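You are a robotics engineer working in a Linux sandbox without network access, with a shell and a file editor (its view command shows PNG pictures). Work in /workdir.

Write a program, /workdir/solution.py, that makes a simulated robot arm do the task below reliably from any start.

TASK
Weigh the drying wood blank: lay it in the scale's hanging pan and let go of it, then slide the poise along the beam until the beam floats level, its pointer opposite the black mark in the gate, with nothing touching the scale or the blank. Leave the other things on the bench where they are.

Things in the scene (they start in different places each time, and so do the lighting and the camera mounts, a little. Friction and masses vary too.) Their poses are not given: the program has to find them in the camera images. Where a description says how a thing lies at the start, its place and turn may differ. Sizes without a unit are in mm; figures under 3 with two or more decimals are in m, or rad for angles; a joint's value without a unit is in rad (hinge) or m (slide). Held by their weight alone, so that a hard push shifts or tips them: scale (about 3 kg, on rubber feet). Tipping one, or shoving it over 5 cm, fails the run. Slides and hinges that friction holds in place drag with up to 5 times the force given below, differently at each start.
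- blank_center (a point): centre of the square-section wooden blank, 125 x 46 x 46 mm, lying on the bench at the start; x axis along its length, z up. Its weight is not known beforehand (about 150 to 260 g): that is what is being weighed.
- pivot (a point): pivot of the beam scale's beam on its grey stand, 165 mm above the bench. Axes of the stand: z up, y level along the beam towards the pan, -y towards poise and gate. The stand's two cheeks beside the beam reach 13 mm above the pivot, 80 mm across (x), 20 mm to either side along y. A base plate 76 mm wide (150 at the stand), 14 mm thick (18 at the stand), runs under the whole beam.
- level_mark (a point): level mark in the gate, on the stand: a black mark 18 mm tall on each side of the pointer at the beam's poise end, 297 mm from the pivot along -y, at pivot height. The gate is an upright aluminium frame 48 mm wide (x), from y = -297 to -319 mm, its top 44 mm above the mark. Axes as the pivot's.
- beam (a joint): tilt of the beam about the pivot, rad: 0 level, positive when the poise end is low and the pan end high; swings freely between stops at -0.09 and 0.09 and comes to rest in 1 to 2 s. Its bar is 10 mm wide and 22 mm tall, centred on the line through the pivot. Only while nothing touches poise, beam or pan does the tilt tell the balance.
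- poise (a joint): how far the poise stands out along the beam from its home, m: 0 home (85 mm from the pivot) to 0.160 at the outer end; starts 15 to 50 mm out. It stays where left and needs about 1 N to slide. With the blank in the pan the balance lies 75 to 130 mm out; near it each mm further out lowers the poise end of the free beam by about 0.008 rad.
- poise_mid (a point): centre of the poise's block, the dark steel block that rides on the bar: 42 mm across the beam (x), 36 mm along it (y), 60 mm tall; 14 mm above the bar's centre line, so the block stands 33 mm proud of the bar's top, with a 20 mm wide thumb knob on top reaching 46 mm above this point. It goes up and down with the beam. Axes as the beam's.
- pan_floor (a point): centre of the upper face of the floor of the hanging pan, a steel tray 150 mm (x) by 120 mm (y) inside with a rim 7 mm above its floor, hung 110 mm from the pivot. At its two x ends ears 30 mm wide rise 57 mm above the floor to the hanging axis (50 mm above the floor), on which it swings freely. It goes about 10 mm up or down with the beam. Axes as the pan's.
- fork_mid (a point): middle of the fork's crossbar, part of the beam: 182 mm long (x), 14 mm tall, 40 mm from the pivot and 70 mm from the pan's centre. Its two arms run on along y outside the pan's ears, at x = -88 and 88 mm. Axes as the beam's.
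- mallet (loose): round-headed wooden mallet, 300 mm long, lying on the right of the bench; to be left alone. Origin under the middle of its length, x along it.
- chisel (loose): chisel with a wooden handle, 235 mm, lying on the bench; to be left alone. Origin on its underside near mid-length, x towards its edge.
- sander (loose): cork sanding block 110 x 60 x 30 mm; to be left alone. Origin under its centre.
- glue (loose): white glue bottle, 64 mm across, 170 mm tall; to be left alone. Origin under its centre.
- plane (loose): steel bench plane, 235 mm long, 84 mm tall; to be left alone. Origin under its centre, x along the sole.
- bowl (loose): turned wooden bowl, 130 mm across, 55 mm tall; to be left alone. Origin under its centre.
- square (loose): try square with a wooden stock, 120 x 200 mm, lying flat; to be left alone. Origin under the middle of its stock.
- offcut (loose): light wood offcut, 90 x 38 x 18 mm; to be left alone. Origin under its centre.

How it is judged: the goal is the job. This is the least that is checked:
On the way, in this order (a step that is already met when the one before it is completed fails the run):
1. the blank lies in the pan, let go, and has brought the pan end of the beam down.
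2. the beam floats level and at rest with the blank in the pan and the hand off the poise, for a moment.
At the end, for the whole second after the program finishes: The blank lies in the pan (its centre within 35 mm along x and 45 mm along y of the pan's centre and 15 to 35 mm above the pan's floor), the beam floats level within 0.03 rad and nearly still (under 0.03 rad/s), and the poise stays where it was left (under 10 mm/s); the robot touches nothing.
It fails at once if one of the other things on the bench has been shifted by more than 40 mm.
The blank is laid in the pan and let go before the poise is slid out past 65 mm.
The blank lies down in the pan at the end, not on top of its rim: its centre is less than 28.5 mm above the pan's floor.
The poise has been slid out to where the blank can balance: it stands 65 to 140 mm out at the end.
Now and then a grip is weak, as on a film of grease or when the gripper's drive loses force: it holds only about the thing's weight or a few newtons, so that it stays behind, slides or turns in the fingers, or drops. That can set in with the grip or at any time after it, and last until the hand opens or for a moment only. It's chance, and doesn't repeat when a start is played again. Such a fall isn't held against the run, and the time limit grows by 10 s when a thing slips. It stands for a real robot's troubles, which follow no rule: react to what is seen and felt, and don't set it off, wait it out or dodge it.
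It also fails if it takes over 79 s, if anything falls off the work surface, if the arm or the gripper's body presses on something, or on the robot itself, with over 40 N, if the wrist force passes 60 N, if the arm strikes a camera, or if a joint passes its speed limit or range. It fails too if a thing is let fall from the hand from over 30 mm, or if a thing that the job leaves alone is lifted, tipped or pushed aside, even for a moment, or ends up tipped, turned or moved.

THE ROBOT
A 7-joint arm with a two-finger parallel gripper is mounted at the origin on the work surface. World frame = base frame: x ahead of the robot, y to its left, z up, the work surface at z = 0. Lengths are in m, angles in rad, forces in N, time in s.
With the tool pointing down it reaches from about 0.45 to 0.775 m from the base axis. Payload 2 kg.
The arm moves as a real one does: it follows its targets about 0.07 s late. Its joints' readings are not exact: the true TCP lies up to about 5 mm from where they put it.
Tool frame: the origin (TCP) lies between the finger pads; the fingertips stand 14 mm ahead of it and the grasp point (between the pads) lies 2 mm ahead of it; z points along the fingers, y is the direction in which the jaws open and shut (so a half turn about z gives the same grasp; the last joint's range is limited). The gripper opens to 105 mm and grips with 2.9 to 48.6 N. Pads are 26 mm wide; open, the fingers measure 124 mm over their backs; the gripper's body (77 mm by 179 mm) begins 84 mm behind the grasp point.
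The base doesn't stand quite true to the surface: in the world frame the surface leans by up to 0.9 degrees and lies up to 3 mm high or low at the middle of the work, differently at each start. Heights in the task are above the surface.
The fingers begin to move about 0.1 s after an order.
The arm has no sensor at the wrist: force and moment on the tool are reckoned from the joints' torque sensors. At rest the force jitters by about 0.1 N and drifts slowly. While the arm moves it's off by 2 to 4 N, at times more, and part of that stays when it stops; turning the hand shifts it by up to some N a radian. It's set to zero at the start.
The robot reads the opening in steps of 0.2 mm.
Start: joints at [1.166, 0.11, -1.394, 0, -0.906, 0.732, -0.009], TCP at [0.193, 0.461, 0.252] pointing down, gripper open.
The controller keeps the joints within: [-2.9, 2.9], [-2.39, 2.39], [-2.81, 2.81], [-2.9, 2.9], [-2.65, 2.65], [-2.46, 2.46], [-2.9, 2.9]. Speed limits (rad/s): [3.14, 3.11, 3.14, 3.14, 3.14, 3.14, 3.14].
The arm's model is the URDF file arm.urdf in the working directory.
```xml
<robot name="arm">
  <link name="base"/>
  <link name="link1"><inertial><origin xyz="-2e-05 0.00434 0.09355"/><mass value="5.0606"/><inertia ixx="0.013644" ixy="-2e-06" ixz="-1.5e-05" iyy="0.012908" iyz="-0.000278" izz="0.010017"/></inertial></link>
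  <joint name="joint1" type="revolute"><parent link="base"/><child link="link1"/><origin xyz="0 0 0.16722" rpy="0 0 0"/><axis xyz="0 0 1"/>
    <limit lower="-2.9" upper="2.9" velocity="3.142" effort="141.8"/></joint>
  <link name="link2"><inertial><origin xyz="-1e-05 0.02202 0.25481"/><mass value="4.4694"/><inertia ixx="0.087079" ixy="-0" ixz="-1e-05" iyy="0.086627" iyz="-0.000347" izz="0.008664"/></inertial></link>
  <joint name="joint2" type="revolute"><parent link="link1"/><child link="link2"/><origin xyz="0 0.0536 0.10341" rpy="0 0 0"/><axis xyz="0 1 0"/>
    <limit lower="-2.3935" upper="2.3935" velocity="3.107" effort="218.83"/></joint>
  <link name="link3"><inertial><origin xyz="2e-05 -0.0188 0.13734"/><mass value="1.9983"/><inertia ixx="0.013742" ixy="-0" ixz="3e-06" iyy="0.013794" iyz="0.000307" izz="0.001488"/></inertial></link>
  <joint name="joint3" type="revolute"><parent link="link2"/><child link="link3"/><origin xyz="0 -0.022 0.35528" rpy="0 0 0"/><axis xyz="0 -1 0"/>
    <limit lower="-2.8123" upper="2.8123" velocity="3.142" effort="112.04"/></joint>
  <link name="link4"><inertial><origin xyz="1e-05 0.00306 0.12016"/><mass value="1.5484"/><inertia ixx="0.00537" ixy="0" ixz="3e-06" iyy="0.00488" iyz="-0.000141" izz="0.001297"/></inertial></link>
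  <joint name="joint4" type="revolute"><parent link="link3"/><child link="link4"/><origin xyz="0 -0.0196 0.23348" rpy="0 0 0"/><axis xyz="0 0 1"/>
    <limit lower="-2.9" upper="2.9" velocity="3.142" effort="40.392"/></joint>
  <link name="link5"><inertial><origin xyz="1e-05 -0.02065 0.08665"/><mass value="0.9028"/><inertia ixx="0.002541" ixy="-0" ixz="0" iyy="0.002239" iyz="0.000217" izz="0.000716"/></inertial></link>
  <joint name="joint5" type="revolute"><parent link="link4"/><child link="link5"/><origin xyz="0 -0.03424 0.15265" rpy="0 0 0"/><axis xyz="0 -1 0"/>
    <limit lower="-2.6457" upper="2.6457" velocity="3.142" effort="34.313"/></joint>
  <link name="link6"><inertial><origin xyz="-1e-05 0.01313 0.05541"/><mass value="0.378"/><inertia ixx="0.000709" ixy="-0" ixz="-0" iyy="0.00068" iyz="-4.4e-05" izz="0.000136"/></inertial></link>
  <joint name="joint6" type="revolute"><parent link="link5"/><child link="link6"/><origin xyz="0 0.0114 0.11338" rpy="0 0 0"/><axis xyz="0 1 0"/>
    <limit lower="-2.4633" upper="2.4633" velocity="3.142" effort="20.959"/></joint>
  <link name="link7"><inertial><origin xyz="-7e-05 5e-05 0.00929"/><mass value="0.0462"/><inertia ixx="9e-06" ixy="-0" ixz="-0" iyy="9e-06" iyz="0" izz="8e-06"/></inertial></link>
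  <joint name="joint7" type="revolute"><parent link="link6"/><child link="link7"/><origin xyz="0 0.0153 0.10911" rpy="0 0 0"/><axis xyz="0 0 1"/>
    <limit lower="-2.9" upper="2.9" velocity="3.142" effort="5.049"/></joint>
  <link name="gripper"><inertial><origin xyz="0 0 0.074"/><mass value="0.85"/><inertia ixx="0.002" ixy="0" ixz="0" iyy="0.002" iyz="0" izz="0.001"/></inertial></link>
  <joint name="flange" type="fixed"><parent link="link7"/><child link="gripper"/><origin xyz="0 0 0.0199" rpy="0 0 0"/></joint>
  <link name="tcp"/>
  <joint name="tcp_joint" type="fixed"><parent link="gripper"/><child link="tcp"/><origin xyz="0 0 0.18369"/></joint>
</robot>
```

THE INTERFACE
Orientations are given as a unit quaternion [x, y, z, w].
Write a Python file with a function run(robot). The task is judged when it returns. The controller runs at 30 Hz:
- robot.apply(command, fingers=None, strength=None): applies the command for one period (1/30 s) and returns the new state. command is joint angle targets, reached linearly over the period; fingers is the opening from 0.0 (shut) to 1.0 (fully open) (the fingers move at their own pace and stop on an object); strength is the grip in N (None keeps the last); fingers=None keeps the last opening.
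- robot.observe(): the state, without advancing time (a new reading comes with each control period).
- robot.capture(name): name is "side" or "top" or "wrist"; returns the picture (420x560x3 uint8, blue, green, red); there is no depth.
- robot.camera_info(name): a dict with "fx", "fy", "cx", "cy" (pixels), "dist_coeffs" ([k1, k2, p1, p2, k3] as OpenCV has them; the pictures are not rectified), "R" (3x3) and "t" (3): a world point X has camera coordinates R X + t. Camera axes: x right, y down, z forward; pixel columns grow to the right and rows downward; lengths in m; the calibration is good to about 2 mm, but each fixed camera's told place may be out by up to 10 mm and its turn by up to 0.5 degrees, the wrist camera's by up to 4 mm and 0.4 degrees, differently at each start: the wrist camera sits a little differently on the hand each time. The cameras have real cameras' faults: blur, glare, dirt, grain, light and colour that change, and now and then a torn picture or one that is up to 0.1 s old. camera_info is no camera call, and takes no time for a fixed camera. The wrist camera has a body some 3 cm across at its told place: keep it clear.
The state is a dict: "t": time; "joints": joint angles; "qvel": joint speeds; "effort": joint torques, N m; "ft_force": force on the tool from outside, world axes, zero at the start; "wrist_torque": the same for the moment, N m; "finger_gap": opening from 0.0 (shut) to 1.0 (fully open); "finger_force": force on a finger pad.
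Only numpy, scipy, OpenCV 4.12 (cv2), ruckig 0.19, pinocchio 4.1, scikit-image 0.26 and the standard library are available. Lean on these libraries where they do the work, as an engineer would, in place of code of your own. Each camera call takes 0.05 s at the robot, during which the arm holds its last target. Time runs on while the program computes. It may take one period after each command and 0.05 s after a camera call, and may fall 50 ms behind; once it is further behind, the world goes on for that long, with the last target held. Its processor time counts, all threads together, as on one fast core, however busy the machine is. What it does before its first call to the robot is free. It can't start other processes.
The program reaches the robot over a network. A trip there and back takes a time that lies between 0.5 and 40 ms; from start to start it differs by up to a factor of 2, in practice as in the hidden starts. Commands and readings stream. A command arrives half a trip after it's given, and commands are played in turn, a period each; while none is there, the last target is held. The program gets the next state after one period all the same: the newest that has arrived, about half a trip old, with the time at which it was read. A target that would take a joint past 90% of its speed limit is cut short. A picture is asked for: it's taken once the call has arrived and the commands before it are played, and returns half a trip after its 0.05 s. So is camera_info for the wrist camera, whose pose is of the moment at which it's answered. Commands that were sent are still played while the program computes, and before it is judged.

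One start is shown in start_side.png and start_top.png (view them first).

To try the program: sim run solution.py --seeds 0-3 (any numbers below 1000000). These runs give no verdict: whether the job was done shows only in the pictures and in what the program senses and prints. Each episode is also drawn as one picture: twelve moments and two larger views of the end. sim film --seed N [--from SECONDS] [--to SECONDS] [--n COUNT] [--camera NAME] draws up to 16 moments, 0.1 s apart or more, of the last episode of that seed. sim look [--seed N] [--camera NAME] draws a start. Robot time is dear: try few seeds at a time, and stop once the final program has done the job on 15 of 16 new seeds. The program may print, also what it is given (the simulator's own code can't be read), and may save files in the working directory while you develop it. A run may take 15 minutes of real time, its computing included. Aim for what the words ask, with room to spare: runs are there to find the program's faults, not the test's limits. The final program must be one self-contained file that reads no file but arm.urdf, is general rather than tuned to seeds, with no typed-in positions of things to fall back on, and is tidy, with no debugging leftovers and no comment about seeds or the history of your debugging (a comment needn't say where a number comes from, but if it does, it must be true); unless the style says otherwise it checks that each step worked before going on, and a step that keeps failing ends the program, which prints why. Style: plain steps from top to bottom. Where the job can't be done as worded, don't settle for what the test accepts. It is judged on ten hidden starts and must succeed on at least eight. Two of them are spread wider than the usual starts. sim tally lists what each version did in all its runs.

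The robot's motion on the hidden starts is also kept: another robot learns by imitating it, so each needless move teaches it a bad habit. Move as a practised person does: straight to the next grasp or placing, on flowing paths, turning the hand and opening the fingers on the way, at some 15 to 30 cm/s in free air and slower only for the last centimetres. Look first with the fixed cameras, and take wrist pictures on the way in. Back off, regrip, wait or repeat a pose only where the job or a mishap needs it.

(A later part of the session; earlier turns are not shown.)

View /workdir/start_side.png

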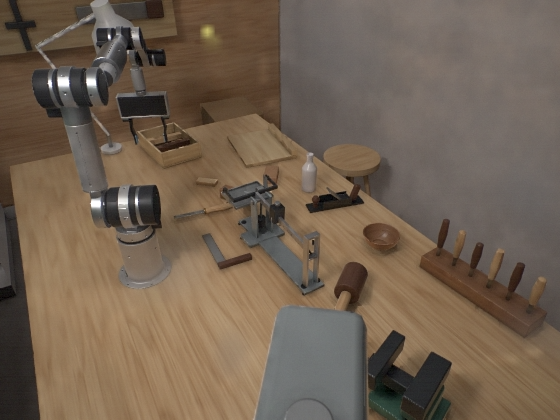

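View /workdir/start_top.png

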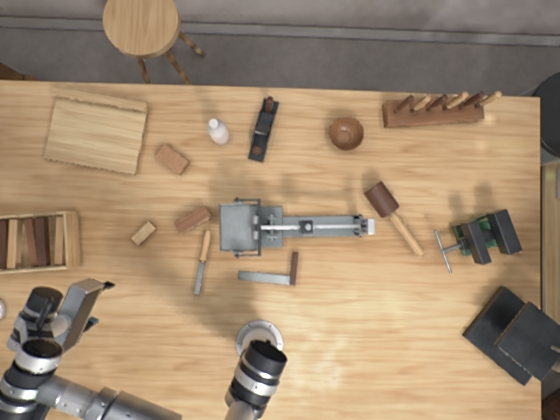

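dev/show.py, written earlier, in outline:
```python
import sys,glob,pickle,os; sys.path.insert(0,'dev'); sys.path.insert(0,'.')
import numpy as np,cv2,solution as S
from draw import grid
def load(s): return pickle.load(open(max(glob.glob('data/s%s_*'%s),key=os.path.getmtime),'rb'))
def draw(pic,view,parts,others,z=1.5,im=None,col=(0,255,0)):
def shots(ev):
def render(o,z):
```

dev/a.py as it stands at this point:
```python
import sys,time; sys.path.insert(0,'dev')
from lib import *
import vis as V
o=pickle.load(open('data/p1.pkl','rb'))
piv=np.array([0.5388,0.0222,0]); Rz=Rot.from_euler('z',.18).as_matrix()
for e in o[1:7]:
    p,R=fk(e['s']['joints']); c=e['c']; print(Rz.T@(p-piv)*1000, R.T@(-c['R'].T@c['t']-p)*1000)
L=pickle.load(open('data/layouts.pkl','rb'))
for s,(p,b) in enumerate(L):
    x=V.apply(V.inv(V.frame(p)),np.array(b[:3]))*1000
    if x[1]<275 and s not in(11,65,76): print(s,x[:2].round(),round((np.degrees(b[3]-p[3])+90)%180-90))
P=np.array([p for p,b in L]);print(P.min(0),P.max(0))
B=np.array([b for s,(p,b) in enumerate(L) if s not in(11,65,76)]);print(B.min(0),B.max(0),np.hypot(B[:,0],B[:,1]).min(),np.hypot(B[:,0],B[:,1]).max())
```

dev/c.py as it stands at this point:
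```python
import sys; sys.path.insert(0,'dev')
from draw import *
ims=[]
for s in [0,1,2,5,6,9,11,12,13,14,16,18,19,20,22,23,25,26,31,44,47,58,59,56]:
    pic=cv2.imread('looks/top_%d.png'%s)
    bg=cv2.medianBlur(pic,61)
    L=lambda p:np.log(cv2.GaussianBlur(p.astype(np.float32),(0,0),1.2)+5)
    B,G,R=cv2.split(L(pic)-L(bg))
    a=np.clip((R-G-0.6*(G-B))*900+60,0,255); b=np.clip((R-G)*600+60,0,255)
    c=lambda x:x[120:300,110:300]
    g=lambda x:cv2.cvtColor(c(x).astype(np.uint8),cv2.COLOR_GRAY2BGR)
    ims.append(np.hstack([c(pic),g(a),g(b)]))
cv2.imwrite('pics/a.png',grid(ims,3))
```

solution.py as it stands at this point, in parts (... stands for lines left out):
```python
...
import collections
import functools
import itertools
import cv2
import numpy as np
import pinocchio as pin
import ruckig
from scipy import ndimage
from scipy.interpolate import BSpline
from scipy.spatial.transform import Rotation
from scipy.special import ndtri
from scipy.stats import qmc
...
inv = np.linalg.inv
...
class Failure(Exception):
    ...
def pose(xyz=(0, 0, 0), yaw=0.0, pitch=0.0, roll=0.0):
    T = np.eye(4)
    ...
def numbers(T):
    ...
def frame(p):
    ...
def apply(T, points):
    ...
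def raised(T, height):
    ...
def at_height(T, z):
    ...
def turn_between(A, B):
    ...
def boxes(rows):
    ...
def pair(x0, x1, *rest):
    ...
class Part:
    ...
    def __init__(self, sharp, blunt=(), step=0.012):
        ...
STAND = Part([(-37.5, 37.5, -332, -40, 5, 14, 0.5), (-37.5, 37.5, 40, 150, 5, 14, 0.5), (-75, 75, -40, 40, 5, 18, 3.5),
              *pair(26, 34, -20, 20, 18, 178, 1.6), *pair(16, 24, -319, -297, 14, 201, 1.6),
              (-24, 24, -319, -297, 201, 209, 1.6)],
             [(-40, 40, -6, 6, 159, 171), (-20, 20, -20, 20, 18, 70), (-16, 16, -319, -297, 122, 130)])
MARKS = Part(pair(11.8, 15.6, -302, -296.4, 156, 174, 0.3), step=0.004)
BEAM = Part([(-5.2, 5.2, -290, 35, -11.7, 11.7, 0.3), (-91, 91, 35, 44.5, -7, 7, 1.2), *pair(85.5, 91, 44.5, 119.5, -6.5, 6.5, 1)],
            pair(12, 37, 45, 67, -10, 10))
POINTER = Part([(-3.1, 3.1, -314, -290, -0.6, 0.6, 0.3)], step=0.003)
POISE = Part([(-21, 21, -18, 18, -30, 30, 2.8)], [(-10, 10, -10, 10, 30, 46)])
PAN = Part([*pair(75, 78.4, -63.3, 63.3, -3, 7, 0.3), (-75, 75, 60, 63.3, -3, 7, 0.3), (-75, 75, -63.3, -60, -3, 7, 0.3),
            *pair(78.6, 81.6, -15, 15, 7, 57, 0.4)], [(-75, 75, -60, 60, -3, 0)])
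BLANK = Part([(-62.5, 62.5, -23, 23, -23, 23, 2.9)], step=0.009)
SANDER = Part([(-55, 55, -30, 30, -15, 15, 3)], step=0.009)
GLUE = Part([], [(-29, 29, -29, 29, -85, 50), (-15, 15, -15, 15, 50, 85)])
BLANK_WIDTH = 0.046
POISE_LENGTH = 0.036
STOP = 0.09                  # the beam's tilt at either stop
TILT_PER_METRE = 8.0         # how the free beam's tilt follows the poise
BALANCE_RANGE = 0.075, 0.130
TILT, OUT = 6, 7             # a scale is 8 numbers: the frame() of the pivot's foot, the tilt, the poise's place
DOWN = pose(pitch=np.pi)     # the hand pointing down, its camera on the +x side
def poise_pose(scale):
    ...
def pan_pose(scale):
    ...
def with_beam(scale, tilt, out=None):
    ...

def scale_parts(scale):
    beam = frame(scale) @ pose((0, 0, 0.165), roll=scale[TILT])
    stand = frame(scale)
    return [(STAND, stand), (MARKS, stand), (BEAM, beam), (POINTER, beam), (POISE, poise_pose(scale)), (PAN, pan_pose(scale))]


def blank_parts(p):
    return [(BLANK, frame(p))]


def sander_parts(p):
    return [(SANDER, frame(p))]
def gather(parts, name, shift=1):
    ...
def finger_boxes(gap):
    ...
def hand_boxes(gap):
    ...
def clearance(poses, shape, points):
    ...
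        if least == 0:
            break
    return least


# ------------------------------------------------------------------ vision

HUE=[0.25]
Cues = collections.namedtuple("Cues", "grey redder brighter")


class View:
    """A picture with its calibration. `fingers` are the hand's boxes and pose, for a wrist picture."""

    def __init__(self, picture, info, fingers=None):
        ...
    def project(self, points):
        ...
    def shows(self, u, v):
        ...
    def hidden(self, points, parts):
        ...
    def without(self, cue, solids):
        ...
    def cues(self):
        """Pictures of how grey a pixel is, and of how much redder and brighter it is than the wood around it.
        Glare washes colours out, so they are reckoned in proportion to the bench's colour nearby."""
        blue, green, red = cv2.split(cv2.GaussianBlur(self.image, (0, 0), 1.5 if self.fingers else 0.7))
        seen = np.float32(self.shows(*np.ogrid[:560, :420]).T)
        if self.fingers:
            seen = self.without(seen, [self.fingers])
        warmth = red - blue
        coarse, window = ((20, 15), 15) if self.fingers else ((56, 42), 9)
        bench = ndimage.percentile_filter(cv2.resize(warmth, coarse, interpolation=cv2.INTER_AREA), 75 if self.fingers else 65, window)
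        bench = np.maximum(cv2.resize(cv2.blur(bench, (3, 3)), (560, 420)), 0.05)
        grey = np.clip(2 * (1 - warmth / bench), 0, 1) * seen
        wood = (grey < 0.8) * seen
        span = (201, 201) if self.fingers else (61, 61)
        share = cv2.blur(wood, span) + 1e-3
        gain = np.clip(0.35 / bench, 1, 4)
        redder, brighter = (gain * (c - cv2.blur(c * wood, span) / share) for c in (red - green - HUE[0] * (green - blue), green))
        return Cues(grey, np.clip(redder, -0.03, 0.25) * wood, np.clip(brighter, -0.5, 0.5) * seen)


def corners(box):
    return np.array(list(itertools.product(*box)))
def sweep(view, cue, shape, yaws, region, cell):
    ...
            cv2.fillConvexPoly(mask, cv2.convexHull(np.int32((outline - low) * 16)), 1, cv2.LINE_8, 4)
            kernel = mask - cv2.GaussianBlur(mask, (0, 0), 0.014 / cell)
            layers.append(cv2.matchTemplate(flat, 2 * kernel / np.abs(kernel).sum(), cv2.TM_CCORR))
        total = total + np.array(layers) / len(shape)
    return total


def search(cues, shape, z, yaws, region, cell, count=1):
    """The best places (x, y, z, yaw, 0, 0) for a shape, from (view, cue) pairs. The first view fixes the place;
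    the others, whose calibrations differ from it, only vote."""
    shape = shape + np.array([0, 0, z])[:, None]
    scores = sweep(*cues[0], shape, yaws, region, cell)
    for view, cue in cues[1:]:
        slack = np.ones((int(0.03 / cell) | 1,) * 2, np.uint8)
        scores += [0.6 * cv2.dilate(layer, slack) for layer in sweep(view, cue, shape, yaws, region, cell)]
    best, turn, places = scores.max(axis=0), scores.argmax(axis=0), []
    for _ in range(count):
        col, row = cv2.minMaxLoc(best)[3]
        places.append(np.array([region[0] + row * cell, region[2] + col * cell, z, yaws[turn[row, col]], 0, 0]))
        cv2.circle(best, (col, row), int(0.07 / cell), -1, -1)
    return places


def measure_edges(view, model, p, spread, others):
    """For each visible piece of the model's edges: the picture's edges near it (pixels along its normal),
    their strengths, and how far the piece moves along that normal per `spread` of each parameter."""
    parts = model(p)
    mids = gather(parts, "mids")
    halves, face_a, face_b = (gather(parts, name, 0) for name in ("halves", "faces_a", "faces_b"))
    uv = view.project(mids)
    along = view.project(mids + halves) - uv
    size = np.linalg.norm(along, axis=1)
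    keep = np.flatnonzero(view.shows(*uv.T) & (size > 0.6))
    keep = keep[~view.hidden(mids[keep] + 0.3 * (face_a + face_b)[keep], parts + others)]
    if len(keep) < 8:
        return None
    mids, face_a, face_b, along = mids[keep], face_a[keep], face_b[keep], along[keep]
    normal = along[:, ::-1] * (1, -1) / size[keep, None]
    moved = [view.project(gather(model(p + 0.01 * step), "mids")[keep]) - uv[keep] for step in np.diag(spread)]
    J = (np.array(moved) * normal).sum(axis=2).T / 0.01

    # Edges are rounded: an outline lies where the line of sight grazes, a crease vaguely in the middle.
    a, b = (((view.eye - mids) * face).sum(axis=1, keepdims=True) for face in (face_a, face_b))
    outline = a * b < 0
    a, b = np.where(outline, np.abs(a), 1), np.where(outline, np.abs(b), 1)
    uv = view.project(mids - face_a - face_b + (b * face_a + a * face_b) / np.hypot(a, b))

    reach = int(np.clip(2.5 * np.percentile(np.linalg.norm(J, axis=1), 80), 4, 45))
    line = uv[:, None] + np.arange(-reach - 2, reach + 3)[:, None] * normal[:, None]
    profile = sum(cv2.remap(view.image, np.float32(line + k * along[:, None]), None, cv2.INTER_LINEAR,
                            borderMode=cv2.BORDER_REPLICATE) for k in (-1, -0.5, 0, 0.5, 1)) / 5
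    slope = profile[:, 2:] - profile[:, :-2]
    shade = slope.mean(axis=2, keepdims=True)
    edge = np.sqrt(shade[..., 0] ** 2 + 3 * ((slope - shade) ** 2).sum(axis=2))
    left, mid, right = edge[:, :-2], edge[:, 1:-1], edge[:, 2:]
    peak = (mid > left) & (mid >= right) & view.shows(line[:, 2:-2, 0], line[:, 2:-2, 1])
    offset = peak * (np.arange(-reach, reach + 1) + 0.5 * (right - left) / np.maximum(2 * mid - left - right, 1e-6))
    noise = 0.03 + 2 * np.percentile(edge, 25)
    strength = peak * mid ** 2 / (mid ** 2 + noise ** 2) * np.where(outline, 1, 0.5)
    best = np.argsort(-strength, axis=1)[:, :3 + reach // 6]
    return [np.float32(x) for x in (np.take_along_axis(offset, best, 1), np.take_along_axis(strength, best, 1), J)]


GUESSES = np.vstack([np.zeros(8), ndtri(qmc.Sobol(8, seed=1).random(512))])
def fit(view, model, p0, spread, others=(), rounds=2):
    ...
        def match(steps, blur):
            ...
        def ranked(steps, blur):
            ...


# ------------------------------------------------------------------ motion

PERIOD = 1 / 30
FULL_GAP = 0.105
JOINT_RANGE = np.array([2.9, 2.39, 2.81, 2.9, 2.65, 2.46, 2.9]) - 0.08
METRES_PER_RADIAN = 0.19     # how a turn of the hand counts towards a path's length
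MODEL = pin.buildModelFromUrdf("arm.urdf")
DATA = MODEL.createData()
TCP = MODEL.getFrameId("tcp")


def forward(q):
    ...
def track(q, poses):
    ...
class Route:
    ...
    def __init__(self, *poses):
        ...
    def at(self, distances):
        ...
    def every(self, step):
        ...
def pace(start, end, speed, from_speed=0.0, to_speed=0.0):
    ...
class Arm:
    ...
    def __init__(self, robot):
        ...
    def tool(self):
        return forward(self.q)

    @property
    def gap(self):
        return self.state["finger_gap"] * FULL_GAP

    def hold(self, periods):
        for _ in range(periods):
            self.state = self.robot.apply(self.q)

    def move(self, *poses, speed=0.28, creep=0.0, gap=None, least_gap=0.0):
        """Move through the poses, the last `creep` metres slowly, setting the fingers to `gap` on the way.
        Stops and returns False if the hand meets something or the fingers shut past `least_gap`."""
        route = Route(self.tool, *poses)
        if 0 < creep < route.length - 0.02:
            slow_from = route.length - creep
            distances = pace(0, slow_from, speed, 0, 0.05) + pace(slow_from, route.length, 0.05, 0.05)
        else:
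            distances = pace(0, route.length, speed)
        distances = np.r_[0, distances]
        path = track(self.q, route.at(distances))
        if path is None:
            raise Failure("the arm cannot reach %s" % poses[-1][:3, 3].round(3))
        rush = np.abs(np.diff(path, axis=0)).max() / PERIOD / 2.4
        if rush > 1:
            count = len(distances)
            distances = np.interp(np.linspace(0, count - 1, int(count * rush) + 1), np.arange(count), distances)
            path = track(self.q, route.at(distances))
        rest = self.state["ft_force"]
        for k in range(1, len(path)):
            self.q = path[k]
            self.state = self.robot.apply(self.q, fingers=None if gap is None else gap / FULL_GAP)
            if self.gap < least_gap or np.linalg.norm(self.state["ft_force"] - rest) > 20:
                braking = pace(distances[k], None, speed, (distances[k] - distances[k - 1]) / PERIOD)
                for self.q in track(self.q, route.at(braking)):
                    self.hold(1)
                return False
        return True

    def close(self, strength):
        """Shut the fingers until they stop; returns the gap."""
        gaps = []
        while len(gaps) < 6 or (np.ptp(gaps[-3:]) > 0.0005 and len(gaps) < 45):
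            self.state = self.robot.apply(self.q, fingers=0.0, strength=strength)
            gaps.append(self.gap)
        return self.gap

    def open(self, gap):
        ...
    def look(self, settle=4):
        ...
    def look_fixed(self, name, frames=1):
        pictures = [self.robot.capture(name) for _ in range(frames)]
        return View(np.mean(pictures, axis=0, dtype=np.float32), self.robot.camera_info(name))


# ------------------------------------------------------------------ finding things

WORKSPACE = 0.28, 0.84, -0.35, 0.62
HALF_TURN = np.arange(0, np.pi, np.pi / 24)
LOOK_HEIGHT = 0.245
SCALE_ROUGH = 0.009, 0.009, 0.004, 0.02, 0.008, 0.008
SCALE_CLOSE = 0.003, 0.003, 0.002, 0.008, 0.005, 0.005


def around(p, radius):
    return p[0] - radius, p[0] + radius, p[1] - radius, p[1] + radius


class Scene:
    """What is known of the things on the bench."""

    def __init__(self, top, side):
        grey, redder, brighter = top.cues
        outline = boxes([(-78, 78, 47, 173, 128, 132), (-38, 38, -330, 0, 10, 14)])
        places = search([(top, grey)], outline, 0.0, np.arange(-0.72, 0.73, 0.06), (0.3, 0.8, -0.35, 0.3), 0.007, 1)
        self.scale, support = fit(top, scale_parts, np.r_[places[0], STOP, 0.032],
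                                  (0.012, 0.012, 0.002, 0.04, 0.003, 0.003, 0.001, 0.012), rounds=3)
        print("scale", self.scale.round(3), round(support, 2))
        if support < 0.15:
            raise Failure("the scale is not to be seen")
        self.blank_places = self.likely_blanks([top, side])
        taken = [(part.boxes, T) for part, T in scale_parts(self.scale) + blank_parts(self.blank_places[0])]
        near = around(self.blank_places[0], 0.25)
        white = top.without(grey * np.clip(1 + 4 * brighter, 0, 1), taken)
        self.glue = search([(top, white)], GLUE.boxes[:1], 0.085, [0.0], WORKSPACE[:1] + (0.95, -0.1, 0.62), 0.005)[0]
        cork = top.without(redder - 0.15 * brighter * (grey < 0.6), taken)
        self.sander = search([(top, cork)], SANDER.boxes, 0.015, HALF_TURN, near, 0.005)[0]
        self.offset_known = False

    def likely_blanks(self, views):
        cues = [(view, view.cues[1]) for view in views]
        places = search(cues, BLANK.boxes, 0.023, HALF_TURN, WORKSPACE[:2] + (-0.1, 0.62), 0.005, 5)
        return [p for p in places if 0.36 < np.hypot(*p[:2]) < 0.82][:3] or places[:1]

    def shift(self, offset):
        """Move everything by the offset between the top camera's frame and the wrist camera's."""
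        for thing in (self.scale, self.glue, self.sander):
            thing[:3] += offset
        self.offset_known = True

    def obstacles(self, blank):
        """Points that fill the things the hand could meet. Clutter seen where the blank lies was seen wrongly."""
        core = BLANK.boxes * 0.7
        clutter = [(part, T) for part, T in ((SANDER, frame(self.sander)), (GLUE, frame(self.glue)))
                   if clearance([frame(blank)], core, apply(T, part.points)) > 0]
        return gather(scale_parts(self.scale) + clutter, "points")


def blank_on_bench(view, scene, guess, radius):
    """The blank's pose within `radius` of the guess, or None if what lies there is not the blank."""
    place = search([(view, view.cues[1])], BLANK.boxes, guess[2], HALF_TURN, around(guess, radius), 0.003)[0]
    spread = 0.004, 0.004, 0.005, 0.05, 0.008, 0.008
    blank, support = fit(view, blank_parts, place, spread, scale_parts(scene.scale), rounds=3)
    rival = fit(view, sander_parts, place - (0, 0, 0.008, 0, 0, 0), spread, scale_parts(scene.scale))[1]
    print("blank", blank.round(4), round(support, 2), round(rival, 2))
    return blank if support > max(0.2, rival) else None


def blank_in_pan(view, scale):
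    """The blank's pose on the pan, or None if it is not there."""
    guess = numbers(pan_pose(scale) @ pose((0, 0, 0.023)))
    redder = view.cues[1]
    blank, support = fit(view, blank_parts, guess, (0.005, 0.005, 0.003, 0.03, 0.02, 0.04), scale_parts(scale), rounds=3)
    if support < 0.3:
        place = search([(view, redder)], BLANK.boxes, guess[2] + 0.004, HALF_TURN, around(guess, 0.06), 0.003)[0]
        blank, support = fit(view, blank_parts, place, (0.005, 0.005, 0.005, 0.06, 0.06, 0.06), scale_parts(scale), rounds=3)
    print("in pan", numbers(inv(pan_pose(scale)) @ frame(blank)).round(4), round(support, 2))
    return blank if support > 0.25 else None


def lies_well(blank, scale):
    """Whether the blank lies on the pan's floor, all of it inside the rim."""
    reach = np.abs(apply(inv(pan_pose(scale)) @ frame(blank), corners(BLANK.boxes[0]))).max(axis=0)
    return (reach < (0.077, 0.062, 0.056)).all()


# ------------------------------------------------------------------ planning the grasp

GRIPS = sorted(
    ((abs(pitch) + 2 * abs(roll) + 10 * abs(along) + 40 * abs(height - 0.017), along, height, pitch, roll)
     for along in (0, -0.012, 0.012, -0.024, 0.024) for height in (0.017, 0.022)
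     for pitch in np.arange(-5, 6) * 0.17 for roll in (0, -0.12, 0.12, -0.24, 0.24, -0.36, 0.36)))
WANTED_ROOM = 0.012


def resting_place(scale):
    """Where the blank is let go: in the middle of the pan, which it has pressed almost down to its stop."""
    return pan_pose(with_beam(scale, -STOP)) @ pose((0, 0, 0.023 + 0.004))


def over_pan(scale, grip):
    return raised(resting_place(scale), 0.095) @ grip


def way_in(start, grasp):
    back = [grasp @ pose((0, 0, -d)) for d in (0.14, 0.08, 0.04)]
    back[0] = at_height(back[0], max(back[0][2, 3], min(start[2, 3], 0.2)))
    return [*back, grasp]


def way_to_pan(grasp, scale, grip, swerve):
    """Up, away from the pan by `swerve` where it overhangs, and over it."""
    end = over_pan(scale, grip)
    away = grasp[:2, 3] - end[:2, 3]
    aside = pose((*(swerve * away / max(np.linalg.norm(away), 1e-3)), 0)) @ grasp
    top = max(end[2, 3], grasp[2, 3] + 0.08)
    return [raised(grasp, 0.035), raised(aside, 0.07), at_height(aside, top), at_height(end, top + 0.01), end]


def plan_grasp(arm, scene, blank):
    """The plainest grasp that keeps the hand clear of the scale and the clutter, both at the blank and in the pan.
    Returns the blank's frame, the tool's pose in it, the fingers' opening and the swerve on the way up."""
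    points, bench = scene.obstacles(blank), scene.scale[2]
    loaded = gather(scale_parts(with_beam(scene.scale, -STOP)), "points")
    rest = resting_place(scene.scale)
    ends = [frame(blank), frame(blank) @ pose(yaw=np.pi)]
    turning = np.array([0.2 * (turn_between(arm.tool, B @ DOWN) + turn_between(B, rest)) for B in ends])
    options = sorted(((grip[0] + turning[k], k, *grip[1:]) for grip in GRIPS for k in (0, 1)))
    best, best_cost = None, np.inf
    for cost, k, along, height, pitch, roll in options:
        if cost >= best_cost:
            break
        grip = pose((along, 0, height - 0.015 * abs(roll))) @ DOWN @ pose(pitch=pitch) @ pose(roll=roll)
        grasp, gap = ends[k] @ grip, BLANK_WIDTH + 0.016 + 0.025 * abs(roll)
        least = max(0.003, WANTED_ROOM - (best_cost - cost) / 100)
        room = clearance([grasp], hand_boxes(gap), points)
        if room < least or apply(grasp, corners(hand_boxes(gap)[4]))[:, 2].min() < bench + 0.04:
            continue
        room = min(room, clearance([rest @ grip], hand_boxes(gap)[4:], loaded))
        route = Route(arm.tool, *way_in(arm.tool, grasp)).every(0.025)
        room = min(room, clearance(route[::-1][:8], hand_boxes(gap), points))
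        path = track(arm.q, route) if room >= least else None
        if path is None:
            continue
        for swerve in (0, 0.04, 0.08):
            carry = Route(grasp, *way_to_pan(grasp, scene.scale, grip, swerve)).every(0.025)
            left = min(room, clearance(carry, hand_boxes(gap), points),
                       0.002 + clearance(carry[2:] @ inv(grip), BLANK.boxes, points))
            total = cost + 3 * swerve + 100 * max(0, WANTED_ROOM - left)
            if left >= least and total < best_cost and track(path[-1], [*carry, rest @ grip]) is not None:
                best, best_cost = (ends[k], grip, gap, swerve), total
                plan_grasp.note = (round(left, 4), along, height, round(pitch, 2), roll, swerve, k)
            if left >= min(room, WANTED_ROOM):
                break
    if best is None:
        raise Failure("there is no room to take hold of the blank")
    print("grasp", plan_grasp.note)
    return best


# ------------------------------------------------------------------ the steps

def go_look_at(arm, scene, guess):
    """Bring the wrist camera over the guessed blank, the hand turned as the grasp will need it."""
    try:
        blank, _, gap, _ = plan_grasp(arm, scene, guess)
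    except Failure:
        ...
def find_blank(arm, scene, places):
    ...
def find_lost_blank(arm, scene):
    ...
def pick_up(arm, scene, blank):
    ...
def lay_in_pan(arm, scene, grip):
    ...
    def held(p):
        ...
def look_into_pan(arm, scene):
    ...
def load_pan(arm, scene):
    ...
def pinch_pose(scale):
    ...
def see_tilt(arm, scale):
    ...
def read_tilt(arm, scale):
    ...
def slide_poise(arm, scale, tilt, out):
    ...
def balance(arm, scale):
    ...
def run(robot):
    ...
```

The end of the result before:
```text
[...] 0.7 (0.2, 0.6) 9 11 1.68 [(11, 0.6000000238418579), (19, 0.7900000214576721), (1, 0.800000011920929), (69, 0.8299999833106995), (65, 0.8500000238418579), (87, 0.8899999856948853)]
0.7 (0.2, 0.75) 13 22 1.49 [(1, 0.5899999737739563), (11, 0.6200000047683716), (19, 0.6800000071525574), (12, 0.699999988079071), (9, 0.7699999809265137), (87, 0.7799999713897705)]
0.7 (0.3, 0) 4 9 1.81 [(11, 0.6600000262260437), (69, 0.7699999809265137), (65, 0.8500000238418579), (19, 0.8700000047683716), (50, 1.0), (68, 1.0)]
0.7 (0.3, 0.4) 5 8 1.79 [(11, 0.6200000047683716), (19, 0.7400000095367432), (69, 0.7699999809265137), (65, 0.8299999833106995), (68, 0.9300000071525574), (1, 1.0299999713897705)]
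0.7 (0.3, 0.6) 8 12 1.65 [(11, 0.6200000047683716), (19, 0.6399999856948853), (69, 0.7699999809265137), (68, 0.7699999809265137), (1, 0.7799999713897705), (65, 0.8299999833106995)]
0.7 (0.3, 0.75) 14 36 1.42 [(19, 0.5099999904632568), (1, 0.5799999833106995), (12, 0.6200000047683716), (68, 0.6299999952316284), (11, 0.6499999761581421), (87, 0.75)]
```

```bash
cd /workdir; python3 - <<'E'
s=open('solution.py').read()
s=s.replace("HUE=[0.25]\n","").replace("HUE[0]","0.45").replace("METRES_PER_RADIAN = 0.19","METRES_PER_RADIAN = 0.15")
s=s.replace('''        redder, brighter = (gain * (c - cv2.blur(c * wood, span) / share) for c in (red - green - 0.45 * (green - blue), green))
        return Cues(grey, np.clip(redder, -0.03, 0.25) * wood, np.clip(brighter, -0.5, 0.5) * seen)
''','''        redder, brighter = (gain * (c - cv2.blur(c * wood, span) / share)
                            for c in (red - green - 0.45 * (green - blue), green))
        greyer = np.tanh((cv2.GaussianBlur(warmth, (0, 0), 5) - warmth) / 0.06)
        brown = np.clip(redder, -0.03, 0.25) + 0.08 * np.clip(-brighter, -0.1, 0.4)
        return Cues(steel=greyer * seen, white=grey * np.clip(1 + 4 * brighter, 0, 1), brown=brown * wood)
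''').replace('"grey redder brighter"','"steel white brown"')
s=s.replace('''        """Pictures of how grey a pixel is, and of how much redder and brighter it is than the wood around it.
''','''        """Pictures that are high on steel, on white things, and on wood that is redder and darker than the bench.
''')
a=s.index("def search(");b=s.index("def measure_edges")
s=s[:a]+'''def search(cues, shape, z, yaws, region, cell, count=1, apart=0.07):
    """The best places (x, y, z, yaw, 0, 0) for a shape and their scores, from (view, cue) pairs.
    The first view fixes the place; the others, whose calibrations differ a little from it, only vote."""
    shape = shape + np.array([0, 0, z])[:, None]
    scores = sweep(*cues[0], shape, yaws, region, cell)
    for view, cue in cues[1:]:
        slack = np.ones((int(0.025 / cell) | 1,) * 2, np.uint8)
        scores += [0.7 * cv2.dilate(layer, slack) for layer in sweep(view, cue, shape, yaws, region, cell)]
    best, turn, found = scores.max(axis=0), scores.argmax(axis=0), []
    for _ in range(count):
        _, score, _, (col, row) = cv2.minMaxLoc(best)
        found.append((np.array([region[0] + row * cell, region[2] + col * cell, z, yaws[turn[row, col]], 0, 0]), score))
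        cv2.circle(best, (col, row), int(apart / cell), -1, -1)
    return found


'''+s[b:]

a=s.index("    def move(self, *poses");b=s.index("    def close(self, strength)")
s=s[:a]+'''    def reaches(self, *poses):
        return track(self.q, Route(self.tool, *poses).every(0.025)) is not None

    def move(self, *poses, speed=0.28, creep=0.0, gap=None, least_gap=-1.0, push=18.0):
        """Move through the poses, the last `creep` metres slowly, setting the fingers to `gap` on the way.
        Stops and returns False if the force changes by more than `push` or the fingers shut past `least_gap`."""
        route = Route(self.tool, *poses)
        if 0 < creep < route.length - 0.02:
            slow_from = route.length - creep
            distances = np.r_[0, pace(0, slow_from, speed, 0, 0.05), pace(slow_from, route.length, 0.05, 0.05)]
        else:
            distances = np.r_[0, pace(0, route.length, speed)]
        path = track(self.q, route.at(distances))
        rush = 0 if path is None else np.abs(np.diff(path, axis=0)).max() / PERIOD / JOINT_SPEED
        if rush > 1:
            count = len(distances)
            distances = np.interp(np.linspace(0, count - 1, int(count * rush) + 1), np.arange(count), distances)
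            path = track(self.q, route.at(distances))
        if path is None:
            raise Failure("the arm cannot reach %s" % poses[-1][:3, 3].round(3))
        force = self.state["ft_force"]
        for k in range(1, len(path)):
            self.q = path[k]
            self.state = self.robot.apply(self.q, fingers=None if gap is None else gap / FULL_GAP)
            if self.gap < least_gap or np.linalg.norm(self.state["ft_force"] - force) > push:
                braking = pace(distances[k], None, speed, (distances[k] - distances[k - 1]) / PERIOD)
                for q in track(self.q, route.at(braking)):
                    self.q = q
                    self.hold(1)
                return False
        return True

    def arrive(self, within):
        """Wait until the joints, which lag and stick, have brought the tool to its target."""
        for _ in range(20):
            self.hold(1)
            if np.linalg.norm(self.lag) < within:
                return

'''+s[b:]
s=s.replace('''    def hold(self, periods):''','''    @property
    def lag(self):
        return (self.tool - forward(self.state["joints"]))[:3, 3]

    def hold(self, periods):''')
s=s.replace("METRES_PER_RADIAN = 0.15","JOINT_SPEED = 2.4\nMETRES_PER_RADIAN = 0.15")

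s=s[:s.index("WORKSPACE = 0.28")]+'''HALF_TURN = np.arange(0, np.pi, np.pi / 24)
SCALE_ROUGH = 0.009, 0.009, 0.004, 0.02, 0.008, 0.008      # spreads of the stand's pose: from the top camera,
SCALE_CLOSE = 0.003, 0.003, 0.002, 0.008, 0.005, 0.005     # and from the wrist camera


def around(p, radius):
    return p[0] - radius, p[0] + radius, p[1] - radius, p[1] + radius


def find_scale(top):
    """The empty scale, from the top camera: grey outlines suggest places, and its edges decide between them."""
    outline = boxes([(-78, 78, 47, 173, 128, 132), (-38, 38, -330, 0, 10, 14)])
    found = search([(top, top.cues.steel)], outline, 0.0, np.arange(-0.7, 0.71, 0.05), (0.3, 0.8, -0.35, 0.3), 0.006, 3, 0.02)
    fits = [fit(top, scale_parts, np.r_[place, STOP, 0.032], (0.006, 0.008, 0.001, 0.03, 0.002, 0.002, 0.001, 0.012))
            for place, _ in found]
    scale, support = max(fits, key=lambda result: result[1])
    print("scale", scale.round(3), [round(f[1], 2) for f in fits])
    if support < 0.2:
        raise Failure("the scale is not to be seen")
    return scale


def likely_blanks(views, region):
    """Up to three places within the arm's reach where the blank may lie, the likeliest first."""
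    found = search([(view, view.cues.brown) for view in views], BLANK.boxes, 0.023, HALF_TURN, region, 0.005, 6)
    return [place for place, _ in found if 0.36 < np.hypot(*place[:2]) < 0.82][:3]


class Scene:
    """What is known of the things on the bench: the scale, and the two things that may stand in the hand's way."""

    def __init__(self, top, side):
        self.scale = find_scale(top)
        self.pan_side = 0.25, 0.8, self.scale[1], self.scale[1] + 0.7
        self.blank_places = likely_blanks([top, side], self.pan_side)
        if not self.blank_places:
            raise Failure("the blank is not to be seen")
        known = [(part.boxes, T) for part, T in scale_parts(self.scale) + blank_parts(self.blank_places[0])]
        near = around(self.blank_places[0], 0.3)
        self.glue = search([(top, top.without(top.cues.white, known))], GLUE.boxes[:1], 0.085, [0.0], near, 0.005)[0][0]
        self.sander = search([(top, top.without(top.cues.brown, known))], SANDER.boxes, 0.015, HALF_TURN, near, 0.005)[0][0]
        self.in_wrist_frame = False

    def correct(self, guess, seen):
        """Take out the top camera's error, the first time the wrist camera sees a thing that it guessed."""
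        offset = seen[:3] - guess[:3]
        if not self.in_wrist_frame and np.linalg.norm(offset) < 0.03:
            for thing in (self.scale, self.glue, self.sander):
                thing[:3] += offset
        self.in_wrist_frame = True

    def obstacles(self, blank):
        """Points that fill the things the hand could meet. Clutter seen where the blank lies was seen wrongly."""
        clutter = [(part, T) for part, T in ((SANDER, frame(self.sander)), (GLUE, frame(self.glue)))
                   if clearance([frame(blank)], 0.7 * BLANK.boxes, apply(T, part.points)) > 0]
        return gather(scale_parts(self.scale) + clutter, "points")


def blank_on_bench(view, scene, guess, radius):
    """The blank's pose within `radius` of the guess, or None if nothing lies there or the sander does."""
    cues, region = [(view, view.cues.brown)], around(guess, radius)
    (place, score), = search(cues, BLANK.boxes, guess[2], HALF_TURN, region, 0.003)
    (rival, rival_score), = search(cues, SANDER.boxes, guess[2] - 0.008, HALF_TURN, around(place, 0.03), 0.003)
    print("blank score %.3f sander %.3f" % (score, rival_score))
    if score < 0.012:
        return None
    if rival_score > score:
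        scene.sander = rival
        return None
    blank, support = fit(view, blank_parts, place, (0.004, 0.004, 0.004, 0.05, 0.008, 0.008), scale_parts(scene.scale), 3)
    print("blank", blank.round(4), round(support, 2))
    return blank if support > 0.2 else None


def blank_on_pan(view, scale):
    """The blank's pose on the loaded pan, or None if it is not to be seen there."""
    middle = numbers(pan_pose(scale) @ pose((0, 0, 0.023)))
    (place, score), = search([(view, view.cues.brown)], BLANK.boxes, middle[2], middle[3] + HALF_TURN, around(middle, 0.06), 0.003)
    fits = [fit(view, blank_parts, start, spread, scale_parts(scale), 3) for start, spread in
            ((middle, (0.004, 0.004, 0.003, 0.03, 0.02, 0.03)), (place, (0.006, 0.006, 0.005, 0.07, 0.05, 0.1)))]
    blank, support = fits[0] if fits[0][1] > fits[1][1] - 0.08 else fits[1]
    print("in pan", numbers(inv(pan_pose(scale)) @ frame(blank)).round(4), [round(f[1], 2) for f in fits], round(score, 3))
    return blank if support > 0.25 else None


def lies_well(blank, scale):
    """Whether the blank lies on the pan's floor, all of it inside the rim."""
    extent = np.abs(apply(inv(pan_pose(scale)) @ frame(blank), corners(BLANK.boxes[0]))).max(axis=0)
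    return (extent < (0.076, 0.062, 0.056)).all()


def slip_in_hand(view, grip):
    """How the blank sits in the fingers, against how it was grasped."""
    def held(slip):
        return [(BLANK, view.fingers[1] @ inv(grip) @ frame(slip))]

    slip, support = fit(view, held, np.zeros(6), (0.004, 0.002, 0.004, 0.01, 0.02, 0.02), rounds=3)
    print("in hand", slip.round(4), round(support, 2))
    for pitch in (0.0, -0.4, 0.4) if support < 0.5 else ():
        start = numbers(grip @ pose(pitch=pitch) @ inv(grip)) - (0, 0, 0.005, 0, 0, 0)
        other, other_support = fit(view, held, start, (0.008, 0.002, 0.007, 0.01, 0.15, 0.03), rounds=3)
        print("  or", other.round(4), round(other_support, 2))
        if other_support > max(support + 0.12, 0.4):
            slip, support = other, other_support - 0.12
    return slip if support > 0.25 else np.zeros(6)


def see_tilt(view, scale):
    return fit(view, scale_parts, with_beam(scale, 0), (0.002, 0.002, 0.002, 0.004, 0.005, 0.005, 0.06, 0.002), rounds=3)[0][TILT]


''' + s[s.index("# ------------------------------------------------------------------ planning the grasp"):s.index("# ------------------------------------------------------------------ the steps")] + '''# ------------------------------------------------------------------ loading the pan

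LOOK_HEIGHT = 0.25
EMPTY_GAP = BLANK_WIDTH - 0.008      # fingers closer than this hold no blank


def go_look_at(arm, place, yaws, gap):
    """Bring the wrist camera over a place on the bench, with the first of the yaws that the arm can reach."""
    climb = [at_height(arm.tool, LOOK_HEIGHT + 0.03)] if arm.tool[2, 3] < LOOK_HEIGHT - 0.02 else []
    for yaw in (*yaws, np.arctan2(place[1], place[0])):
        goal = pose((*place[:2], LOOK_HEIGHT), yaw) @ pose((-0.064, 0, 0)) @ DOWN
        if arm.reaches(*climb, goal):
            if not arm.move(*climb, goal, gap=gap):
                raise Failure("the hand met something in free air")
            break
    return arm.look()


def find_blank(arm, scene, places, view=None):
    """Look at the likely places in turn until the wrist camera sees the blank."""
    for guess in places:
        if view is None or view.shows(*view.project(apply(frame(guess), BLANK.mids)).T).mean() < 0.7:
            plan = plan_grasp(arm, scene, guess)
            view = go_look_at(arm, guess, [numbers(plan.blank)[3]] if plan else [], plan.gap if plan else 0.062)
        blank = blank_on_bench(view, scene, guess, 0.04)
        if blank is None:
            view = arm.look(0)
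            blank = blank_on_bench(view, scene, guess, 0.07)
        if blank is not None:
            scene.correct(guess, blank)
            if np.linalg.norm(blank[:2] - pan_pose(scene.scale)[:2, 3]) < 0.2:
                scale, support = fit(view, scale_parts, scene.scale, (*SCALE_ROUGH, 0.001, 0.001), blank_parts(blank))
                print("scale by blank", scale.round(4), round(support, 2))
                if support > 0.35:
                    scene.scale = scale
            return blank
    return None


def find_dropped_blank(arm, scene):
    """Look for the blank on the bench under the hand; failing that, take the arm out of the top camera's way."""
    below = arm.tool[:3, 3]
    view = go_look_at(arm, below, [numbers(arm.tool @ DOWN)[3]], 0.062)
    places = likely_blanks([view, arm.look_fixed("side"), arm.look_fixed("top")], around(below, 0.2))
    blank = find_blank(arm, scene, places[:2], view)
    if blank is None:
        arm.move(raised(arm.tool, 0.03), arm.home)
        places = likely_blanks([arm.look_fixed("top", 3), arm.look_fixed("side")], around(below, 0.4))
        blank = find_blank(arm, scene, places)
    return blank


def pick_up(arm, scene, blank):
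    """Grasp the blank and bring it over the pan. Returns the tool's pose in the blank's frame, or None if that failed."""
    plan = plan_grasp(arm, scene, blank)
    if plan is None:
        raise Failure("there is no room to take hold of the blank")
    grasp, grip = plan.blank @ plan.grip, plan.grip
    back_out = pose((0, 0, -0.09))
    if not arm.move(*way_in(arm.tool, grasp), creep=0.008, gap=plan.gap):
        print("The hand met something on its way to the blank.")
        arm.move(arm.tool @ back_out, push=np.inf)
        return None
    arm.arrive(0.002)
    width = arm.close(strength=40)
    print("closed", width, arm.state["finger_force"])
    if width > EMPTY_GAP and arm.state["finger_force"] < 15:
        print("The grip feels weak: taking hold again.")
        arm.open(plan.gap)
        width = arm.close(strength=40)
    if not BLANK_WIDTH - 0.004 < width < BLANK_WIDTH + 0.012:
        print("The fingers missed the blank.")
        arm.open(plan.gap)
        arm.move(arm.tool @ back_out, push=np.inf)
        return None
    if not arm.move(*way_to_pan(grasp, scene.scale, grip, plan.swerve), least_gap=EMPTY_GAP):
        if arm.gap > EMPTY_GAP:
            raise Failure("the hand met something while it carried the blank")
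        print("The blank slipped from the fingers.")
        return None
    if arm.gap < BLANK_WIDTH + 0.0015:
        # The pads lie flat on the blank's sides, so it is square to the fingers even if they came in rolled.
        x, _, z, _, pitch, _ = numbers(inv(grip @ DOWN))
        grip = inv(pose((x, 0, z), pitch=pitch)) @ DOWN
    return grip


def lay_in_pan(arm, scene, grip):
    """Measure the pan and the blank in the hand from one picture, lower the blank into the pan and let go."""
    for settle, width in ((4, 1), (0, 1), (0, 2)):
        view = arm.look(settle)
        if arm.gap < EMPTY_GAP:
            print("The blank slipped from the fingers.")
            return
        slip = slip_in_hand(view, grip)
        held = [(BLANK, view.fingers[1] @ inv(grip) @ frame(slip))]
        scale, support = fit(view, scale_parts, scene.scale, (*np.multiply(width, SCALE_ROUGH), 0.001, 0.001), held, 3)
        print("scale at pan", scale.round(4), round(support, 2))
        if support > 0.3:
            break
    else:
        raise Failure("the wrist camera does not make out the pan")
    scene.scale = scale
    goal = resting_place(scale) @ inv(frame(slip)) @ grip
    if not arm.reaches(goal) or clearance([goal], hand_boxes(arm.gap)[4:], loaded_points(scale)) < 0.003:
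        # The hand cannot lean as far as the blank has turned: set its low end down, and it drops flat from there.
        goal = resting_place(scale) @ pose(-slip[:3]) @ pose((0, 0, 0.06 * abs(np.sin(slip[4])))) @ grip
    if not arm.move(raised(goal, 0.07), raised(goal, 0.04), goal, creep=0.018, least_gap=EMPTY_GAP, push=10):
        print("The blank slipped from the fingers." if arm.gap < EMPTY_GAP else "The blank came down early.")
    arm.hold(1)
    arm.open(max(arm.gap, BLANK_WIDTH) + 0.010)


def look_into_pan(arm, scene):
    """Go towards the poise, to where the camera sees both it and the pan.
    Returns the blank's pose if it is on the pan and has brought the beam down."""
    goal = frame(scene.scale) @ pose((-0.045, -0.02, 0.285)) @ DOWN
    arm.move(raised(arm.tool, 0.05), at_height(arm.tool, max(goal[2, 3], arm.tool[2, 3])), goal, push=np.inf)
    for settle in (4, 6, 6):
        view = arm.look(settle)
        spread, expected = (*SCALE_CLOSE, 0.002, 0.008), [(BLANK, resting_place(scene.scale))]
        loaded, support = fit(view, scale_parts, with_beam(scene.scale, -STOP), spread, expected, 3)
        _, empty_support = fit(view, scale_parts, with_beam(loaded, STOP), spread, expected)
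        print("scale loaded", loaded.round(4), round(support, 2), round(empty_support, 2))
        blank = blank_on_pan(view, loaded) if support > max(empty_support, 0.25) else None
        if blank is not None:
            scene.scale = loaded
            return blank
    return None


def load_pan(arm, scene):
    """Get the blank to lie in the pan, with the pan end of the beam down."""
    blank = find_blank(arm, scene, scene.blank_places)
    for _ in range(4):
        if blank is None:
            raise Failure("the blank is not to be found")
        grip = pick_up(arm, scene, blank)
        scene.scale = with_beam(scene.scale, STOP)
        if grip is not None:
            lay_in_pan(arm, scene, grip)
        offset = arm.tool[:3, 3] - resting_place(scene.scale)[:3, 3]
        blank = look_into_pan(arm, scene) if np.hypot(*offset[:2]) < 0.13 and offset[2] > 0.005 else None
        if blank is None:
            blank = find_dropped_blank(arm, scene)
        elif lies_well(blank, scene.scale):
            return
    raise Failure("the blank does not come to lie in the pan")


# ------------------------------------------------------------------ balancing the beam

POISE_GAP = POISE_LENGTH + 0.022
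SEARCH_TILT = -0.05      # let go at this tilt, the beam can swing up to its stop without reaching the fingertips


def pinch_pose(scale):
    """The hand astride the poise, its fingertips 16 mm down the block's two ends."""
    return pose(apply(poise_pose(scale), np.array([0, 0, 0.028])), *scale[3:6]) @ DOWN


def straddle_poise(arm, scale):
    """Bring the open fingers to either end of the poise. Returns whether they got there freely."""
    pinch = pinch_pose(scale)
    offset = arm.tool[:3, 3] - pinch[:3, 3]
    if np.hypot(*offset[:2]) > 0.015:
        return arm.move(at_height(pinch, arm.tool[2, 3]), raised(pinch, 0.04), pinch, creep=0.005, gap=POISE_GAP, push=10)
    return np.linalg.norm(offset) < 0.003 or arm.move(pinch, gap=POISE_GAP, push=10)


def find_poise_again(arm, scale):
    """Back off to where the camera sees the poise, and return the scale as it is now."""
    arm.open(POISE_GAP)
    goal = frame(scale) @ pose((-0.05, -0.085 - scale[OUT], 0.285)) @ DOWN
    arm.move(at_height(arm.tool, goal[2, 3]), goal, push=np.inf)
    view = arm.look(20)
    scale, support = fit(view, scale_parts, with_beam(scale, 0), (*SCALE_CLOSE, 0.06, 0.012), rounds=3)
    if support < 0.25:
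        raise Failure("the wrist camera does not make out the poise")
    return with_beam(scale, np.clip(scale[TILT], -STOP, STOP))


def slide_poise(arm, scale, tilt, out):
    """Pinch the poise, bring it to `out` with the beam at `tilt`, and let go.
    Returns the scale as it is left, or None if the fingers did not get the poise."""
    if not straddle_poise(arm, scale):
        return None
    arm.arrive(0.0025)
    width = arm.close(strength=11)
    print("pinched %.4f" % width, round(arm.state["finger_force"], 1), arm.state["ft_force"].round(1))
    if not 0.017 < width < POISE_LENGTH + 0.01:
        return None
    goal = with_beam(scale, tilt, out)
    off_stop = [pinch_pose(with_beam(scale, tilt))] if abs(scale[TILT]) > 0.07 else []
    if not arm.move(*off_stop, pinch_pose(goal), speed=0.15, least_gap=0.017, push=20):
        return None
    arm.arrive(0.0012)
    # The poise falls short by what the arm lags, and by half of what it has forced weak fingers apart.
    goal[OUT] += arm.lag @ frame(scale)[:3, 1] - np.sign(out - scale[OUT]) * max(arm.gap - POISE_LENGTH - 0.001, 0) / 2
    print("slid %.4f -> %.4f" % (out, goal[OUT]), round(arm.gap, 4), arm.state["ft_force"].round(1))
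    arm.open(max(POISE_GAP, arm.gap + 0.012))
    return goal


def read_tilt(arm, scale, count):
    """The free beam's tilt, once `count` readings in a row agree."""
    readings = []
    while len(readings) < count or (np.ptp(readings[-count:]) > 0.006 and len(readings) < 12):
        readings.append(see_tilt(arm.look(2), scale))
    print("  t %.1f tilt" % arm.state["t"], (np.array(readings) * 1000).round())
    return np.clip(np.median(readings[-3:]), -STOP, STOP)


def balance(arm, scale):
    """Slide the poise until the free beam floats level, and take the hand away.
    A beam on its stop halves the range that is left; a floating beam tells how far to go."""
    low, high = BALANCE_RANGE
    tilt, out = SEARCH_TILT, (low + high) / 2
    for _ in range(9):
        left = slide_poise(arm, scale, tilt, out)
        if left is None:
            print("The fingers missed the poise.")
            scale = find_poise_again(arm, scale)
            continue
        scale = with_beam(left, read_tilt(arm, left, 4))
        if abs(scale[TILT]) < 0.013:
            arm.move(raised(arm.tool, 0.05), push=np.inf)
            scale = with_beam(scale, read_tilt(arm, scale, 3))
            if abs(scale[TILT]) < 0.02:
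                return scale
        tilt, out = 0.0, scale[OUT] - scale[TILT] / TILT_PER_METRE
        if abs(scale[TILT]) > STOP - 0.012:
            low, high = (out, high) if scale[TILT] < 0 else (low, out)
            tilt, out = SEARCH_TILT, (low + high) / 2 if high > low else out
        if not 0.06 < out < 0.145:
            raise Failure("the beam does not balance anywhere that the blank could")
    raise Failure("the beam does not come to float level")


def run(robot):
    arm = Arm(robot)
    try:
        scene = Scene(arm.look_fixed("top", 3), arm.look_fixed("side", 2))
        load_pan(arm, scene)
        scale = balance(arm, scene.scale)
        print("The beam floats at %.3f rad with the poise %.0f mm out." % (scale[TILT], 1000 * scale[OUT]))
    except Failure as why:
        print("Stopped: %s." % why)
'''
s=s.replace('''WANTED_ROOM = 0.012
''','''WANTED_ROOM = 0.012
Grasp = collections.namedtuple("Grasp", "blank grip gap swerve")


def loaded_points(scale):
    return gather(scale_parts(with_beam(scale, -STOP)), "points")
''').replace('''loaded = gather(scale_parts(with_beam(scene.scale, -STOP)), "points")''','loaded = loaded_points(scene.scale)')
s=s.replace("(ends[k], grip, gap, swerve), total","Grasp(ends[k], grip, gap, swerve), total")
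s=s.replace('''    if best is None:
        raise Failure("there is no room to take hold of the blank")
    print("grasp", plan_grasp.note)''','''    if best: print("grasp", np.array(plan_grasp.note))''')
open('solution.py','w').write(s)
E
cat > dev/t2.py <<'E'
import sys,time,io,contextlib; sys.path.insert(0,'dev')
from show import *
D=pickle.load(open(sorted(glob.glob('data/p0_*'))[0],'rb')); c=D['top_i']
L=pickle.load(open('data/layouts.pkl','rb'))
su=[]
for s in range(112):
    v=S.View(cv2.imread('looks/top_%d.png'%s),c); o=io.StringIO()
    with contextlib.redirect_stdout(o): p=S.find_scale(v)
    if np.linalg.norm(p[:2]-L[s][0][:2])>.005 or abs(p[3]-L[s][0][3])>.02: print(s,o.getvalue().strip(),L[s][0].round(3))
for s in (4,1,11,50,106):
    ev=load(s); t=time.process_time(); sc=S.Scene(*[S.View(*x) for x in fixed(ev)]); print(s,time.process_time()-t,[p[[0,1,3]].round(2) for p in sc.blank_places],sc.glue[:2],sc.sander[:2])
    for o in shots(ev):
        f=[e for e in o['fits'] if e[1]=='blank_parts' and e[2][2]<.06]
        if f: print('   ',end=''); S.blank_on_bench(o['view'],sc,np.r_[f[0][2][:2],.023,0,0,0],.04)
E
OMP_NUM_THREADS=1 python3 dev/t2.py
```

```text
39 scale [ 0.51  -0.069 -0.    -0.076 -0.001  0.     0.09   0.032] [0.43, 0.34, 0.29] [ 0.508 -0.11  -0.001 -0.077 -0.002 -0.     0.09   0.027]
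scale [ 0.425  0.022 -0.    -0.121  0.002 -0.001  0.09   0.038] [0.52, 0.41, 0.31]
4 0.6534514899999948 [array([0.5 , 0.35, 0.26]), array([0.68, 0.39, 0.65]), array([0.58, 0.53, 1.44])] [0.745      0.21151498] [0.67       0.39651498]
   blank score 0.069 sander 0.057
blank [ 0.5048  0.3469  0.0206  0.3347 -0.0007  0.0001] 0.56
scale [ 0.538  0.019 -0.     0.18   0.002 -0.     0.09   0.027] [0.47, 0.3, 0.39]
1 0.5250375869999999 [array([0.44, 0.23, 2.75]), array([0.41, 0.65, 0.13]), array([0.34, 0.65, 0.  ])] [0.345     0.0044283] [0.67      0.3494283]
   blank score 0.093 sander 0.062
blank [ 0.4449  0.2314  0.0228  2.8381 -0.0007 -0.0059] 0.3
scale [ 0.535 -0.068  0.    -0.182 -0.    -0.     0.09   0.02 ] [0.44, 0.3, 0.27]
11 0.5941038870000028 [array([0.4 , 0.3 , 3.01]), array([0.38, 0.21, 0.26]), array([ 0.76, -0.07,  0.13])] [0.445      0.11742247] [0.32       0.17742247]
   blank score 0.008 sander 0.012
   blank score 0.009 sander 0.012
   blank score 0.005 sander 0.006
   blank score 0.006 sander 0.005
   blank score 0.014 sander 0.010
blank [ 0.768   0.0717  0.0221  1.6135 -0.0001  0.0029] 0.35
   blank score 0.010 sander 0.012
   blank score 0.010 sander 0.012
   blank score 0.008 sander 0.011
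   blank score 0.010 sander 0.012
   blank score 0.007 sander 0.004
   blank score 0.009 sander 0.011
   blank score 0.010 sander 0.012
   blank score 0.008 sander 0.012
   blank score 0.009 sander 0.011
   blank score 0.007 sander 0.006
   blank score 0.004 sander 0.005
   blank score 0.011 sander 0.011
   blank score 0.040 sander 0.030
blank [ 0.4018  0.3014  0.0233  2.7396  0.0002 -0.0017] 0.28
   blank score 0.038 sander 0.030
blank [ 0.4045  0.3089  0.0204  2.9234  0.0006 -0.0031] 0.44
scale [ 0.545 -0.017  0.     0.191  0.002  0.     0.09   0.024] [0.48, 0.36, 0.3]
50 0.5086775159999988 [array([0.52, 0.22, 2.23]), array([0.68, 0.33, 0.79]), array([0.52, 0.29, 1.18])] [0.75       0.18276706] [0.68       0.33776706]
   blank score 0.036 sander 0.058
   blank score 0.034 sander 0.055
   blank score 0.065 sander 0.059
blank [0.5279 0.228  0.024  2.3184 0.0004 0.0001] 0.45
scale [ 0.561 -0.035 -0.    -0.017 -0.001  0.     0.09   0.047] [0.51, 0.4, 0.32]
106 0.48736035499999986 [array([0.57, 0.21, 3.01]), array([0.52, 0.16, 1.44]), array([0.52, 0.26, 1.83])] [0.805      0.14964006] [ 0.86       -0.02535994]
   blank score 0.064 sander 0.053
blank [0.5622 0.224  0.0204 2.9642 0.0003 0.0002] 0.68
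```

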